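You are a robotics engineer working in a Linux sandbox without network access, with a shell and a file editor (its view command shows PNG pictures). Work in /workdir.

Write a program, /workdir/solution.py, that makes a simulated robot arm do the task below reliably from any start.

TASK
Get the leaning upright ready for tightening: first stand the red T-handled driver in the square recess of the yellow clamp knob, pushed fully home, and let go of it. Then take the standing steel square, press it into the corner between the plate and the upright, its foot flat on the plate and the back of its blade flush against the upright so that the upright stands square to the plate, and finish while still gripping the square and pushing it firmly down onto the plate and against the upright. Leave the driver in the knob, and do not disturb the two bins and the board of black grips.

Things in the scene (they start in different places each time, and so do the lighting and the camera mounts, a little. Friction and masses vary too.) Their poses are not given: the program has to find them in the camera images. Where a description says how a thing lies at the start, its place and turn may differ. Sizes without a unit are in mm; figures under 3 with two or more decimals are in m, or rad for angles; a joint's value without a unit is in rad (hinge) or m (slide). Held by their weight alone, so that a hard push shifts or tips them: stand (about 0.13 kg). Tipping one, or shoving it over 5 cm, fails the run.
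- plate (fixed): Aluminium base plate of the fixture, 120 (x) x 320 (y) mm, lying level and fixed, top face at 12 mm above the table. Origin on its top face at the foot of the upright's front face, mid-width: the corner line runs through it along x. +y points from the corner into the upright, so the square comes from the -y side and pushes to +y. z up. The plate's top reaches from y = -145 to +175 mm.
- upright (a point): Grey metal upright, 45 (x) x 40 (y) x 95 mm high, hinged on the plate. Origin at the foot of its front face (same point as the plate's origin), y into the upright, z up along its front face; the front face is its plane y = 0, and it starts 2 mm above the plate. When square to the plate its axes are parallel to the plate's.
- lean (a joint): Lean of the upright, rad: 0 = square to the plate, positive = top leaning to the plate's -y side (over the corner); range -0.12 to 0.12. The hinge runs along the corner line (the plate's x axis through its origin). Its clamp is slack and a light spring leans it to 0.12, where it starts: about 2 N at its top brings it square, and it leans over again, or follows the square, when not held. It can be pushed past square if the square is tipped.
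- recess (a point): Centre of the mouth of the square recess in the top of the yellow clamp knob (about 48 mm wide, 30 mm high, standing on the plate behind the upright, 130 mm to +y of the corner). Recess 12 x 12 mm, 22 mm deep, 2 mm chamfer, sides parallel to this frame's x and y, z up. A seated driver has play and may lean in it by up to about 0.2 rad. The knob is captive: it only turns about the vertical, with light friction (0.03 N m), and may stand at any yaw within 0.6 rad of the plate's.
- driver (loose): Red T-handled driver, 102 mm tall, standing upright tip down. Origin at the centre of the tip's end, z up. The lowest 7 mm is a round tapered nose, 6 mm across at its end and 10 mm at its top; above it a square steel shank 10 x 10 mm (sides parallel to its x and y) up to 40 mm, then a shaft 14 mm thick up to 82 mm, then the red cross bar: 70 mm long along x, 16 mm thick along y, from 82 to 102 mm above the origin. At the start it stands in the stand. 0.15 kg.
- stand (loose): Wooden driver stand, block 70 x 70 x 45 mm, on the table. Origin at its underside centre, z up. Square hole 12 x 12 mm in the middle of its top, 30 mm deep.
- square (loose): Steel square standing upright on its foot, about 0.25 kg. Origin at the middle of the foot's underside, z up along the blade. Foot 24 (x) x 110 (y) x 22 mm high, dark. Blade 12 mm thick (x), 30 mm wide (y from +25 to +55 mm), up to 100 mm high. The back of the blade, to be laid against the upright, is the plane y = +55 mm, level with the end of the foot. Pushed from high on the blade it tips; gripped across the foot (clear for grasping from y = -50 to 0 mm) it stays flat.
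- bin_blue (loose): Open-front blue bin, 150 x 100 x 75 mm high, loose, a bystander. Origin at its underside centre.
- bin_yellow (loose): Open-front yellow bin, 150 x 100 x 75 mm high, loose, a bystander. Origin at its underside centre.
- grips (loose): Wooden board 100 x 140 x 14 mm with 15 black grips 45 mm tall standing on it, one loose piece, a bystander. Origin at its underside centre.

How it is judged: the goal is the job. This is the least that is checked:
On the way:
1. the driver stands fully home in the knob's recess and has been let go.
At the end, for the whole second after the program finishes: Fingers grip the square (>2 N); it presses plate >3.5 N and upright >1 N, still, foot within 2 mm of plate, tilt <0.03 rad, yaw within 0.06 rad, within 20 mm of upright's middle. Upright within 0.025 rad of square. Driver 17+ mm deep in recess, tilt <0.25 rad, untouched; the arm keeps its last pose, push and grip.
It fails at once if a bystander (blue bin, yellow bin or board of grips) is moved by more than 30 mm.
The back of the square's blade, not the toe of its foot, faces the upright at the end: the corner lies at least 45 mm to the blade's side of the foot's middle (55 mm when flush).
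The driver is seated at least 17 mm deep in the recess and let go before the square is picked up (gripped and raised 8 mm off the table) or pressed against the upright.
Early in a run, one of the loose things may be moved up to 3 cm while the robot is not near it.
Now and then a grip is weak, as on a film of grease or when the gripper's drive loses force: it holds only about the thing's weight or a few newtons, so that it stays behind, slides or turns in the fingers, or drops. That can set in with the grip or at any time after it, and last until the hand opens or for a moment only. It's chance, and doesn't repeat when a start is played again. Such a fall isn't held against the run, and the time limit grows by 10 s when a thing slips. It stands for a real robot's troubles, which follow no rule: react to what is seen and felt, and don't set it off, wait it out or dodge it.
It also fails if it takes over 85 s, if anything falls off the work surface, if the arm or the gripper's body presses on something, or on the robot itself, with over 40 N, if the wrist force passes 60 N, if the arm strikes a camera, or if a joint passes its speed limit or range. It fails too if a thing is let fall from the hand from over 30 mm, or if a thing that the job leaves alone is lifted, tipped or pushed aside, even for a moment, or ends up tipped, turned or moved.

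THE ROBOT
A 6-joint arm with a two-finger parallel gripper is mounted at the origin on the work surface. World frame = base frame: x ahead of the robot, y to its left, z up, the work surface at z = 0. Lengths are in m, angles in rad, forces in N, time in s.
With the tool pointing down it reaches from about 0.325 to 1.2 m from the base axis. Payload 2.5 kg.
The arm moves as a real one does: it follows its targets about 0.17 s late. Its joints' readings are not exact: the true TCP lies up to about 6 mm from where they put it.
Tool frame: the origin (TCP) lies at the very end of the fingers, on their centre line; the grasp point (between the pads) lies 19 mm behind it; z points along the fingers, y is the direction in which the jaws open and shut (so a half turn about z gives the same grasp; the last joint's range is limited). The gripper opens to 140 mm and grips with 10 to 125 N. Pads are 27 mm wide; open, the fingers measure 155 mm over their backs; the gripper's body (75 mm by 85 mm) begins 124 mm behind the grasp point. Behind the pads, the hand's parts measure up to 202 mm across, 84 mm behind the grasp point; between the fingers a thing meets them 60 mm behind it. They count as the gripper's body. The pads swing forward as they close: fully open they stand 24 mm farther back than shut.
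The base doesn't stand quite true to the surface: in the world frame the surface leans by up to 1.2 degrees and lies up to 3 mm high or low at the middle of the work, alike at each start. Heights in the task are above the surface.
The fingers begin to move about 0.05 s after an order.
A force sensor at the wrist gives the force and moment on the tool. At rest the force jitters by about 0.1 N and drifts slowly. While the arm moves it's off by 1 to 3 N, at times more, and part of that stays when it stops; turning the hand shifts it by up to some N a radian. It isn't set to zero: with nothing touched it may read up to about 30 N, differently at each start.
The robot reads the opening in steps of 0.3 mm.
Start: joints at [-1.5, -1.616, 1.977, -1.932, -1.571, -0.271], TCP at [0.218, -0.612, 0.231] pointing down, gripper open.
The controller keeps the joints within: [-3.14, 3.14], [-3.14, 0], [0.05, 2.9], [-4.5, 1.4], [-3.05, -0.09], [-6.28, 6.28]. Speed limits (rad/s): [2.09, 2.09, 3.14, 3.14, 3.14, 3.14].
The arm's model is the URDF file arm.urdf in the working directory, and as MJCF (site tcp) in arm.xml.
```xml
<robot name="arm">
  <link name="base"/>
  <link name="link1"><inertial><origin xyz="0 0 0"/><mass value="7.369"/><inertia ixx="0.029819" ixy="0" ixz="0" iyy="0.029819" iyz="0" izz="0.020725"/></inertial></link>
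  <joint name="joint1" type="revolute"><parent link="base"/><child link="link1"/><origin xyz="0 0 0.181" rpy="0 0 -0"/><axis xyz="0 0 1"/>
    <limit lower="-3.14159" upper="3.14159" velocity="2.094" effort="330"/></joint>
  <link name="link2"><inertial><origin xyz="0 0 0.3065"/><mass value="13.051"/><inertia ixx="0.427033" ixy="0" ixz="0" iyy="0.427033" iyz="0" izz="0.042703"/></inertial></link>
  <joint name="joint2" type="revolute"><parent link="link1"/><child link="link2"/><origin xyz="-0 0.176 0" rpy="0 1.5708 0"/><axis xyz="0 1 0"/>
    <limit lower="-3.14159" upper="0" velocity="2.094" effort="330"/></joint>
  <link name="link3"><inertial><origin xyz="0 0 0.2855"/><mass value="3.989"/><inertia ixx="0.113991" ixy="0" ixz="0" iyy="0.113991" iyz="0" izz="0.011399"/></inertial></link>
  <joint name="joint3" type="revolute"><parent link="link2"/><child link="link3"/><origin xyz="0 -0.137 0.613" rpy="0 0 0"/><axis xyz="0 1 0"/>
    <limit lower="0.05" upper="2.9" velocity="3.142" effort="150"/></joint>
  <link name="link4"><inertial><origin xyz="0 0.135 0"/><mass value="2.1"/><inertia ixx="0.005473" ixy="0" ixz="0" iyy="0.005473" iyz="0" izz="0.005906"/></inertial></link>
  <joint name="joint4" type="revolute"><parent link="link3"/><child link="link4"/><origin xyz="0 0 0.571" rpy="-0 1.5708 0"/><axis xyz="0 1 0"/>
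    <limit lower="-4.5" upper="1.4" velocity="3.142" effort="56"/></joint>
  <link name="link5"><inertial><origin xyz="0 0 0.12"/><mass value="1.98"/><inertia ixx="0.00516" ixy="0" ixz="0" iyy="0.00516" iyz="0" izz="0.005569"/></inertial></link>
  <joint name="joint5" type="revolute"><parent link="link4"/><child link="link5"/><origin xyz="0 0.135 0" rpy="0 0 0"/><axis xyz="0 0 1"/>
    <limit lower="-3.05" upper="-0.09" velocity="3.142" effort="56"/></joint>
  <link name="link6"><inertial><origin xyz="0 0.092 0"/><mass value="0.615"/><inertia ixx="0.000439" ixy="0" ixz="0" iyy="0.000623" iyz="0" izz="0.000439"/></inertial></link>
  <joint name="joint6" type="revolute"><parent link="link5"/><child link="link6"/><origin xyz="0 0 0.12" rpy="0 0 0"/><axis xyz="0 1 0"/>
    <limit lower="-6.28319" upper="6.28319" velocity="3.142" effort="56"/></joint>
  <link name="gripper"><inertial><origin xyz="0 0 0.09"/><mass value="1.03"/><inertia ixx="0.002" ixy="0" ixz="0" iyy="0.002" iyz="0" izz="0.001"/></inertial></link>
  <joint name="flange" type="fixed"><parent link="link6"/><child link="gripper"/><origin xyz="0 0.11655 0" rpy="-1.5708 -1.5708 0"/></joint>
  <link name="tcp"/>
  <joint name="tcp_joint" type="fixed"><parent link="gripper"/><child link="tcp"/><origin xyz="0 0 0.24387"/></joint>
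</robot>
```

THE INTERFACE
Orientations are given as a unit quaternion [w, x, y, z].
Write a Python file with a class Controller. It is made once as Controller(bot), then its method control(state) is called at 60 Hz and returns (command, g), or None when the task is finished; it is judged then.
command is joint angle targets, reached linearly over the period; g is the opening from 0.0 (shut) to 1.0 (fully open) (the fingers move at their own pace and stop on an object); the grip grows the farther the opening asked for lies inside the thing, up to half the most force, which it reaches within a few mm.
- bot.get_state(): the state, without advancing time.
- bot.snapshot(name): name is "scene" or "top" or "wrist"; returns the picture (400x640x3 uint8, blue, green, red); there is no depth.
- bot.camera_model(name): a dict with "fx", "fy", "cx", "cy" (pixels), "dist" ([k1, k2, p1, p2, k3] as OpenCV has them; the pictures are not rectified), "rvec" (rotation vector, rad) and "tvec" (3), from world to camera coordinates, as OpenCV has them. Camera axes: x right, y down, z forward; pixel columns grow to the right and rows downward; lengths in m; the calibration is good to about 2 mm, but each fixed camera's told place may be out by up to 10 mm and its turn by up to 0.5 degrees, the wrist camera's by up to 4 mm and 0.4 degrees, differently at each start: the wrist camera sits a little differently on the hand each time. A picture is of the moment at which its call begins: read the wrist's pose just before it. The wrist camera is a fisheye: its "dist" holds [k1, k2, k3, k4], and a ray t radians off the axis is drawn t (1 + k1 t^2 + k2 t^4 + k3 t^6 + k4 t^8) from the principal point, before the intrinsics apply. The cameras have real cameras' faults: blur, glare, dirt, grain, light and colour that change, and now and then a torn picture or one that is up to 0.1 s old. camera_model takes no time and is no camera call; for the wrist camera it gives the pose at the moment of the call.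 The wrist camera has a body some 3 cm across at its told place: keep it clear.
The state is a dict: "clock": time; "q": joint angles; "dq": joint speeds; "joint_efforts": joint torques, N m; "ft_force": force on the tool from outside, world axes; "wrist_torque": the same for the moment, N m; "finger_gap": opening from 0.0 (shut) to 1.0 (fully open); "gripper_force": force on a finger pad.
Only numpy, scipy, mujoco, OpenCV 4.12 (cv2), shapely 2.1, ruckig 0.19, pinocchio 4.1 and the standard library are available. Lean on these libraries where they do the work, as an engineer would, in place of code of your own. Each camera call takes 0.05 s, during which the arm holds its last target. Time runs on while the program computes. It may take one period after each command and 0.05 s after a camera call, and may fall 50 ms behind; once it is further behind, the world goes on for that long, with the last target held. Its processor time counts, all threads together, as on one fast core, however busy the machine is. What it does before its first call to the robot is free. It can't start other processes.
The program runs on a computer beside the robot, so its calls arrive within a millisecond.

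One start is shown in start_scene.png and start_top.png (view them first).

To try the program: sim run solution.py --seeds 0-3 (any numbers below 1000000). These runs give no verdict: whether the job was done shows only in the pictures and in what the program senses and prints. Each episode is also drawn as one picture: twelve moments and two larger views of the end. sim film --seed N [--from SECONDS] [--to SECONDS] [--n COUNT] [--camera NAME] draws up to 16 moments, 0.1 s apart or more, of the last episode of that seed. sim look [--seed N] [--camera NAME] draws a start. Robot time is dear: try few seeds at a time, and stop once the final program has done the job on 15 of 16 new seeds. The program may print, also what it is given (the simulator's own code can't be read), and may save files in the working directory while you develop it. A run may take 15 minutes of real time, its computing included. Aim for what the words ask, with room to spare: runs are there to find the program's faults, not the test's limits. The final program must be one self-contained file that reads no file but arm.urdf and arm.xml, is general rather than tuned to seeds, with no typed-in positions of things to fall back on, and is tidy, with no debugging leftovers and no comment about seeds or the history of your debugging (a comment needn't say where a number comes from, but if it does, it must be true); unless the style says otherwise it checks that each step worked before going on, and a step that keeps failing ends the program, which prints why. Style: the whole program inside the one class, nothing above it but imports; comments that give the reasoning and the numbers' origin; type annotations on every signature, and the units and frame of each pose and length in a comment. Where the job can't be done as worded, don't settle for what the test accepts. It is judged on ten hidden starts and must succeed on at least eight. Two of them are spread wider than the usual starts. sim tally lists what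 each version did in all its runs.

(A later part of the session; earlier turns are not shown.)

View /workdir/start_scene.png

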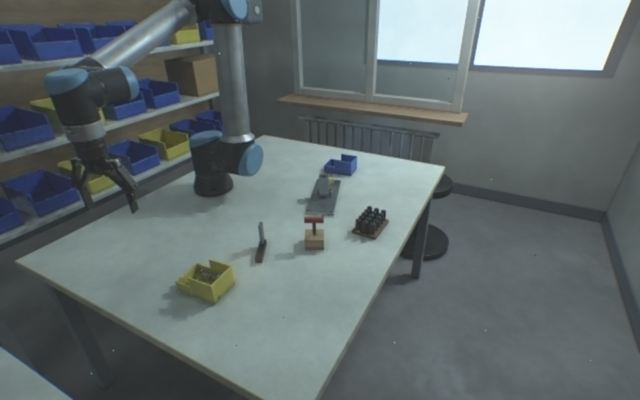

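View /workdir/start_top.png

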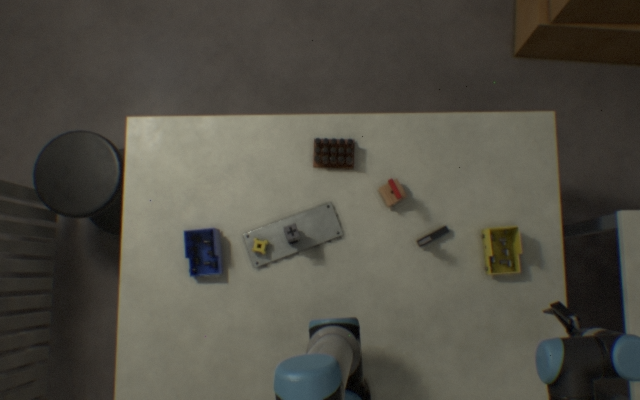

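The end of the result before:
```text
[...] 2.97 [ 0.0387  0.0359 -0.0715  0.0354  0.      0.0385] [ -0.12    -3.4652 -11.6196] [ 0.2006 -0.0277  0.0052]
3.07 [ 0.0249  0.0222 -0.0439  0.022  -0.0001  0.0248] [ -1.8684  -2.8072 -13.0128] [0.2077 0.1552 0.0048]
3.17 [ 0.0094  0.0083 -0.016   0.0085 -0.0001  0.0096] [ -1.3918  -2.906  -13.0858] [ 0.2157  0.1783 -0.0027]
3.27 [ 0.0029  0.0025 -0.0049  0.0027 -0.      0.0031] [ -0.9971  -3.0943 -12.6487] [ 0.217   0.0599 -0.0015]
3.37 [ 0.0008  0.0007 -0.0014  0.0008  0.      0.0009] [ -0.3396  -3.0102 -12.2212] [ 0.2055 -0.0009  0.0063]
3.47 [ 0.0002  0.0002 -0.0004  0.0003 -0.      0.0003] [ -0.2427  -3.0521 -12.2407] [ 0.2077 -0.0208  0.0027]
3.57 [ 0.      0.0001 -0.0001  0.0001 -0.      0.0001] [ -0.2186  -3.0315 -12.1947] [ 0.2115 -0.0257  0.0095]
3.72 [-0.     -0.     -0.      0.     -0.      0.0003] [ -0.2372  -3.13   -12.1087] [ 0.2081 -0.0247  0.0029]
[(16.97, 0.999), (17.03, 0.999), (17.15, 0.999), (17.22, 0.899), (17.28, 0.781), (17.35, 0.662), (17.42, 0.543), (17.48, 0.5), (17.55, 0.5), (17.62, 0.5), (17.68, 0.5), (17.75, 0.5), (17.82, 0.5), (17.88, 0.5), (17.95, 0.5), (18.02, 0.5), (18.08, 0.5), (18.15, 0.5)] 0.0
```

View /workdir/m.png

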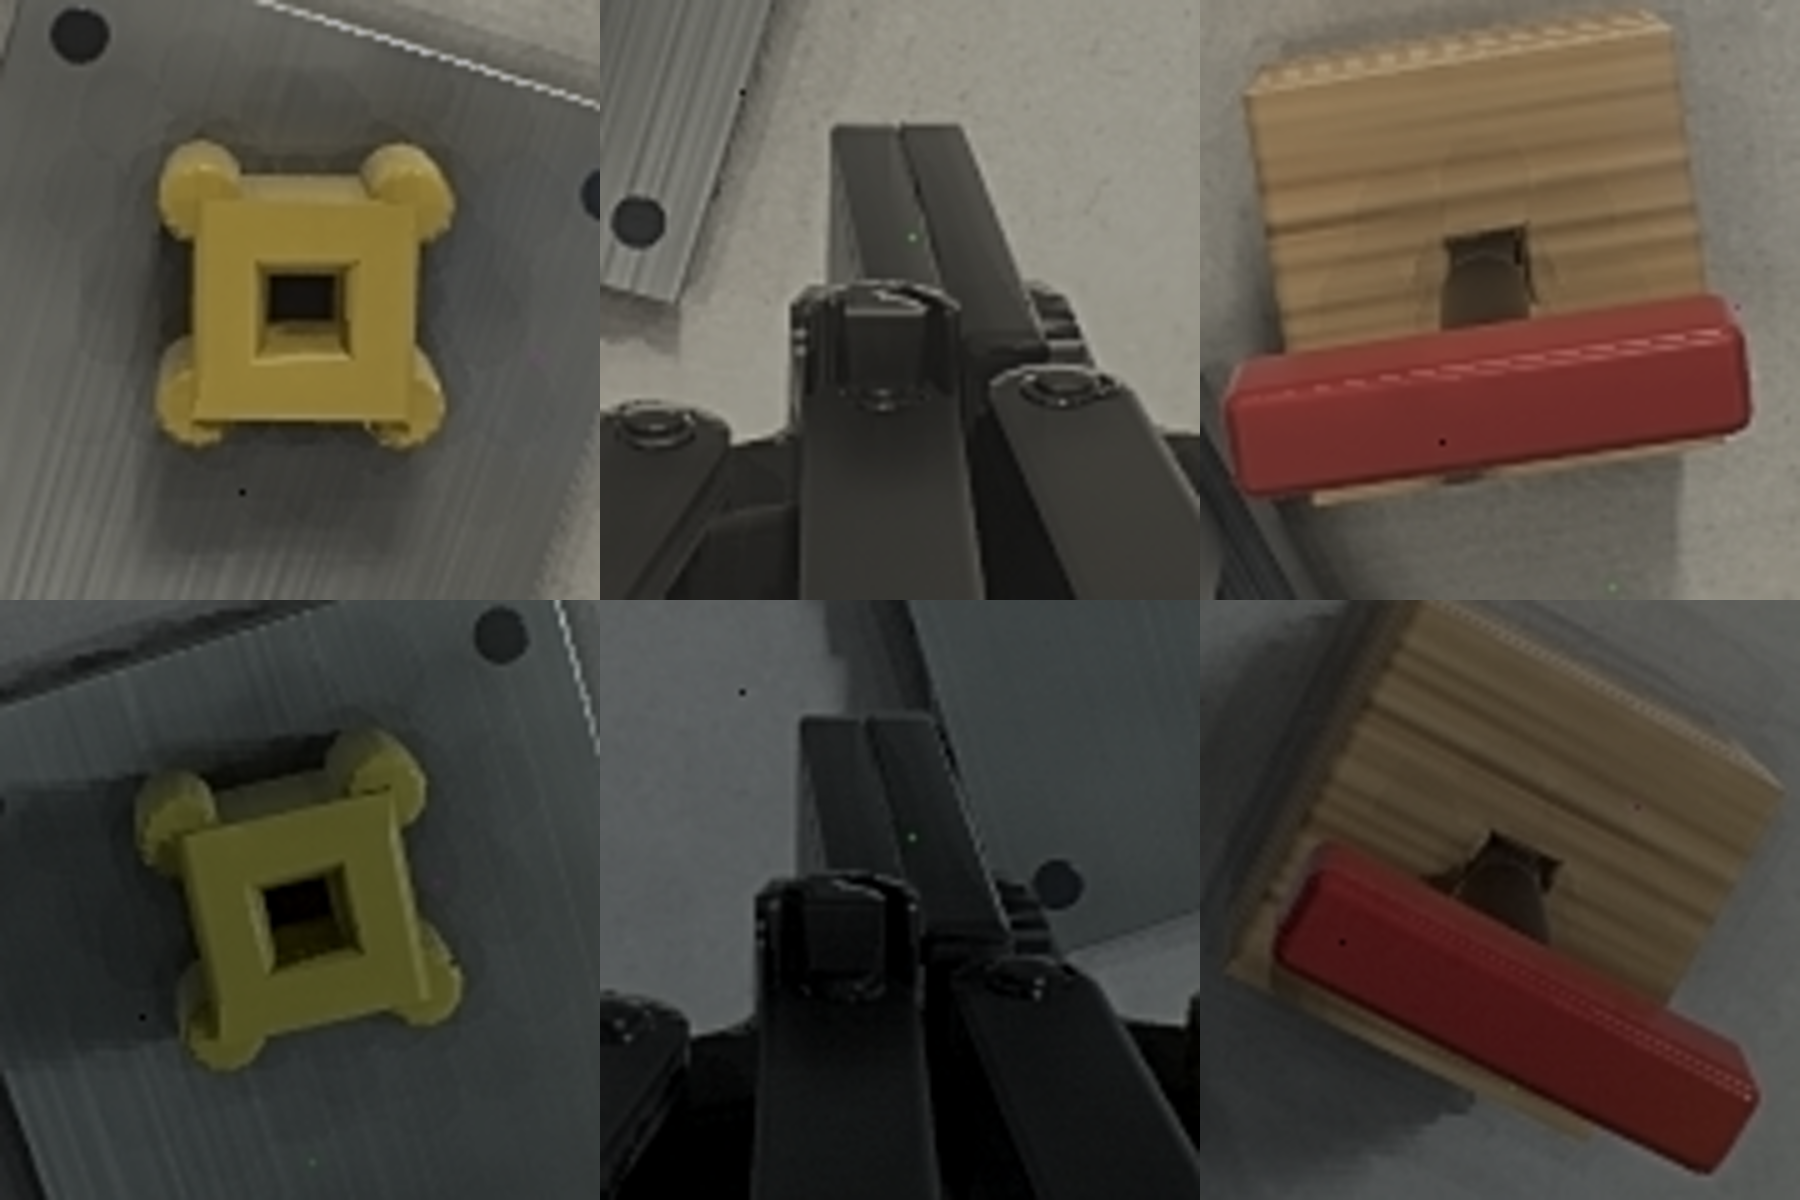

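```bash
cd /workdir; cat > dev/vis.py <<'E'
import numpy as np, cv2, itertools, pickle
from scipy.optimize import least_squares
from scipy.ndimage import map_coordinates
np.set_printoptions(precision=4,suppress=True,linewidth=180)
def pose(p=(0,0,0),r=(0,0,0)):
    T=np.eye(4); T[:3,:3]=cv2.Rodrigues(np.array(r,float))[0]; T[:3,3]=p; return T
def app(T,P): return P@T[:3,:3].T+T[:3,3]
inv=np.linalg.inv
def box(lo,hi): return np.array(list(itertools.product(*zip(lo,hi))),float)/1000
def cyl(x,y,r,z0,z1,n=16):
    a=np.arange(n)*2*np.pi/n
    return np.array([[x+r*np.cos(t),y+r*np.sin(t),z] for z in {z0,z1} for t in a])/1000
def feats(im):
    f=im.astype(np.float32); w=np.median(f[:260:4,::4].reshape(-1,3),0); b,g,r=cv2.split(cv2.GaussianBlur(f/w,(0,0),0.7)); s=b+g+r+0.15
    return dict(red=np.minimum(r-g,r-2*g+b)/s*2.5,yellow=(g-b)/s*4,wood=(r-b)/s*4,dark=-np.sqrt(s/3)*2)
class V:
    def __init__(s,sh):
        c=sh['cam']; s.K=np.array([[c['fx'],0,c['cx']],[0,c['fy'],c['cy']],[0,0,1]]); s.D=c['dist']; s.im=sh['im']; s.f=feats(s.im)
        s.cam=inv(pose(c['tvec'],c['rvec'])); s.tool=pose(sh['fk'][0]); s.tool[:3,:3]=sh['fk'][1]; s.gap=sh['st']['finger_gap']*140
    def px(s,P): return cv2.fisheye.distortPoints((P[:,:2]/P[:,2:])[None].copy(),s.K,s.D)[0]
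    def bp(s,u,z):
        r=s.cam[:3,:3]@np.r_[cv2.fisheye.undistortPoints(np.array([[u]],float),s.K,s.D)[0,0],1]; o=s.cam[:3,3]; return o+r*(z-o[2])/r[2]
def outline(v,parts,C,step=4):
    # parts: (verts, feature, layer); returns per part (idx0, idx1, frac, normal)
    hulls=[]
    for P,f,l in parts:
        Q=app(C,P); n=Q[:,:2]/Q[:,2:]; h=cv2.convexHull(n.astype(np.float32),returnPoints=False).ravel(); hulls.append((n,h))
    out=[]
    for i,(P,f,l) in enumerate(parts):
        if f is None: continue
        n,h=hulls[i]; a,b=h,np.roll(h,-1); L=np.linalg.norm(n[b]-n[a],axis=1)*v.K[0,0]; cs=np.r_[0,np.cumsum(L)]
        t=np.arange(step/2,cs[-1],step); k=np.searchsorted(cs,t)-1; fr=((t-cs[k])/L[k])[:,None]
        X=P[a[k]]*(1-fr)+P[b[k]]*fr; Q=app(C,X); m=Q[:,:2]/Q[:,2:]; keep=np.ones(len(t),bool)
        for j,(n2,h2) in enumerate(hulls):
            if j==i or parts[j][2]<l: continue
            e=n2[np.roll(h2,-1)]-n2[h2]; e/=np.linalg.norm(e,axis=1)[:,None]+1e-12
            d=(m[:,None]-n2[h2]); d=d[...,0]*e[:,1]-d[...,1]*e[:,0]
            keep&=d.max(1)>2/v.K[0,0]
        u=v.px(Q); tg=v.px(app(C,X+0.01*(P[b[k]]-P[a[k]])))-u; tg/=np.linalg.norm(tg,axis=1)[:,None]
        keep&=(u>6).all(1)&(u<[634,394]).all(1)
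        out.append((i,a[k][keep],b[k][keep],fr[keep],u[keep],np.c_[tg[:,1],-tg[:,0]][keep]))
    return out
def search(F,u,n,R,anyp=False):
    s=np.arange(-R-1,R+1.01,0.5); pts=u[:,None]+s[None,:,None]*n[:,None]
    pr=map_coordinates(F,[pts[...,1],pts[...,0]],order=1,mode='nearest'); g=pr[:,:-2]-pr[:,2:]; s=s[1:-1]
    if anyp: g=np.abs(g)
    k=np.clip((g*np.exp(-.5*(s/R)**2)).argmax(1),1,len(s)-2); r=np.arange(len(u)); a,b,c=g[r,k-1],g[r,k],g[r,k+1]
    return s[k]+0.5*np.clip(0.5*(a-c)/np.minimum(a-2*b+c,-1e-6),-1,1),b
def fit(model,x0,sig,ranges=(8,5,3,2,2),draw=None):
    # model(x)-> list of (view, parts, C)
    x=np.array(x0,float); x0=x.copy(); sig=np.array(sig,float)
    for R in ranges:
        obs=[]
        for v,parts,C in model(x):
            o=[]
            for i,a,b,fr,u,n in outline(v,parts,C):
                if len(u)==0: continue
                f=parts[i][1]; d,g=search(v.f['dark' if f=='any' else f],u,n,R,f=='any'); o.append((i,a,b,fr,u+d[:,None]*n,n,np.clip(g/0.08,0,1)))
            obs.append(o)
        def res(z):
            r=[z*1.0]
            for (v,parts,C),o in zip(model(x0+z*sig),obs):
                for i,a,b,fr,u,n,w in o:
                    P=parts[i][0]; e=((v.px(app(C,P[a]*(1-fr)+P[b]*fr))-u)*n).sum(1); c=R/3
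                    r.append(w*np.sign(e)*c*np.sqrt(np.log1p((e/c)**2)))
            return np.concatenate(r)
        S=least_squares(res,(x-x0)/sig,max_nfev=8); x=x0+S.x*sig
    sd=np.sqrt(np.diag(inv(S.jac.T@S.jac)))*sig
    ims=[]
    for (v,parts,C),o in zip(model(x),obs):
        im=cv2.resize(cv2.convertScaleAbs(v.im,alpha=150/np.median(v.im)),None,fx=3,fy=3,interpolation=cv2.INTER_CUBIC); U=[]
        for i,a,b,fr,u,n in outline(v,parts,C):
            for p in u: cv2.circle(im,tuple(np.round(p*3+1).astype(int)),1,(0,255,0),-1); U.append(p)
        c=(np.mean(U,0)*3).astype(int) if U else (0,0); ims.append((im,c))
    return x,sd,np.sqrt(np.mean(S.fun**2)),ims
def crop(ims,w=480,cols=4,name='m.png'):
    o=[cv2.getRectSubPix(im,(w,w),(float(c[0]),float(c[1]))) for im,c in ims]
    while len(o)%cols:o.append(o[0]*0)
    cv2.imwrite(name,np.vstack([np.hstack(o[i:i+cols]) for i in range(0,len(o),cols)]))
E
cat > dev/a2.py <<'E'
from vis import *
out=[];out2=[]
for f,ku,kyaw,pu in (('328',(340,180),0,(308,250)),('1294',(361,196),.17,(380,250))):
    shots,_=pickle.load(open(f'dev/data/p1_{f}.pkl','rb')); vs={i:V(s) for i,s in enumerate(shots) if s['name']=='wrist'}
    M0=inv(vs[7].tool)@vs[7].cam
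    k=vs[15].bp(ku,0.042); yaw={'328':-0.29,'1294':0.31}[f]
    def knobp(h,c,r,zt,zb): return [(box((-h,-h,-30),(h,h,0)),'yellow',0)]+[(cyl(a*c,b*c,r,zb,zt),'yellow',0) for a in(-1,1) for b in (-1,1)]
    def platep(sx,y0,y1,r,cl,cw,ch):
        L=pose(r=(0.12,0,0))
        return [(cyl(a*sx,y,r,.5,.5),'dark',0) for a in(-1,1) for y in (y0,y1)]+[(app(L,box((-cl,20-cw,ch),(cl,20+cw,ch))),'dark',1),(app(L,box((-cw,20-cl,ch),(cw,20+cl,ch))),'dark',1)]
    P0=pose(k-[0,0,.03],(0,0,yaw))@pose((0,-.13,0))
    def model(x):
        M=M0@pose(x[:3],x[3:6]); P=P0@pose(x[6:9],x[9:12]); Kn=P@pose((0,.13,.03),(0,0,x[12])); o=[]
        kp=knobp(*x[13:18]); pp=platep(*x[18:25])
        for i in (11,12,13,14,15,16,17):
            if f=='328' and i<14: continue
            C=inv(vs[i].tool@M)
            if i in(14,15,16): o.append((vs[i],kp,C@Kn))
            o.append((vs[i],pp,C@P))
        return o
    x0=np.r_[np.zeros(12),kyaw-yaw,18,17,6.5,-3,-30,48,-133,163,5,14,4,97]
    x,sd,rms,ims=fit(model,x0,np.r_[[.003]*3,[.005]*3,[.01]*3,.02,.02,.05,.1,1,1,1,2,2,2,3,3,1,2,1,2],ranges=(14,10,8,5,3,2,2))
    print(f,'mount',x[:6],sd[:6],'\nplate',P0@pose(x[6:9],x[9:12]),sd[6:12],'\n',x[12:],sd[12:],rms)
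    M=M0@pose(x[:3],x[3:6]); out+=[ims[j] for j in range(len(ims)) if len(model(x)[j][1])==5]; out2+=ims[-6:-5]+ims[-1:]
    for i in (17,18,19,20,21):
        def fm(y):
            g=vs[i].gap/2
            return [(vs[i],[(box((-y[0],y[5]+s*(g+y[1]),-y[2]-45),(y[0],y[5]+s*(g+y[1]+y[3]),-y[2])),'dark',0) for s in (-1,1)]+[(box((-30,-150,-120),(30,150,-y[2]-40)),None,1)],inv(M)@pose((y[4]/1000,0,0)))]
        y,sd,rms,im=fit(fm,[13.5,0,100*(.9988-np.sqrt(1-((vs[i].gap/2-4.9)/100)**2)),7.5,0,0],[.5,1,2,1,1,1]); print(vs[i].gap,y,sd,rms)
        if i==17: out2+=im
crop(out,330,3); cv2.imwrite('m2.png',np.vstack([np.hstack([cv2.resize(out2[j+3*r][0],None,fx=.5,fy=.5,interpolation=cv2.INTER_AREA) for r in (0,1)]) for j in range(3)]))
E
python3 dev/a2.py
```

View /workdir/m.png

View /workdir/m2.png

```text
328 mount [ 0.0001 -0.0043 -0.0011 -0.0012 -0.0021  0.0011] [0.0009 0.001  0.0028 0.0022 0.0025 0.0012] 
plate [[ 0.958   0.2867 -0.007   0.4761]
 [-0.2868  0.9577 -0.0248  0.0862]
 [-0.0004  0.0258  0.9997  0.011 ]
 [ 0.      0.      0.      1.    ]] [0.0002 0.0002 0.003  0.0033 0.0031 0.0013] 
 [   0.2768   19.2743   17.3334    5.6822   -1.3905  -24.9991   48.3566 -133.1237  160.4183    4.8656   15.0197    3.924    96.1572] [0.0085 0.1627 0.3223 0.365  1.2483 1.7544 0.1949 0.5859 0.2718 0.1213 0.1267 0.0811 0.7126] 0.4291024049671875
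139.92000000000002 [13.5     0.     23.9379  7.5     0.      0.    ] [0.5 1.  2.  1.  1.  1. ] 0.0
69.96000000000001 [13.5     0.      4.5113  7.5     0.      0.    ] [0.5 1.  2.  1.  1.  1. ] 0.0
35.112 [13.5     0.      0.6841  7.5     0.      0.    ] [0.5 1.  2.  1.  1.  1. ] 0.0
16.896 [13.5    0.    -0.057  7.5    0.     0.   ] [0.5 1.  2.  1.  1.  1. ] 0.0
0.0 [13.5     0.      0.0001  7.5     0.      0.    ] [0.5 1.  2.  1.  1.  1. ] 0.0
1294 mount [ 0.0039 -0.0019 -0.0005  0.0029 -0.0007  0.0041] [0.0005 0.0008 0.0028 0.0014 0.0013 0.0006] 
plate [[ 0.9527 -0.304  -0.0022  0.511 ]
 [ 0.3039  0.9525 -0.0177  0.0282]
 [ 0.0074  0.0162  0.9998  0.012 ]
 [ 0.      0.      0.      1.    ]] [0.0001 0.0002 0.0029 0.0018 0.0017 0.0009] 
 [  -0.0667   19.3153   17.7933    6.4407   -3.2429  -29.7444   48.3062 -131.6827  160.4559    4.9011   15.0025    3.9879   96.6486] [0.0068 0.1365 0.2393 0.2648 1.1357 1.6385 0.1444 0.3453 0.2439 0.1012 0.1165 0.0745 0.4525] 0.46911076624063724
139.92000000000002 [13.5     0.     23.9379  7.5     0.      0.    ] [0.5 1.  2.  1.  1.  1. ] 0.0
69.96000000000001 [13.5     0.      4.5113  7.5     0.      0.    ] [0.5 1.  2.  1.  1.  1. ] 0.0
35.112 [13.5     0.      0.6841  7.5     0.      0.    ] [0.5 1.  2.  1.  1.  1. ] 0.0
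16.896 [13.5    0.    -0.057  7.5    0.     0.   ] [0.5 1.  2.  1.  1.  1. ] 0.0
0.0 [13.5     0.      0.0001  7.5     0.      0.    ] [0.5 1.  2.  1.  1.  1. ] 0.0
```

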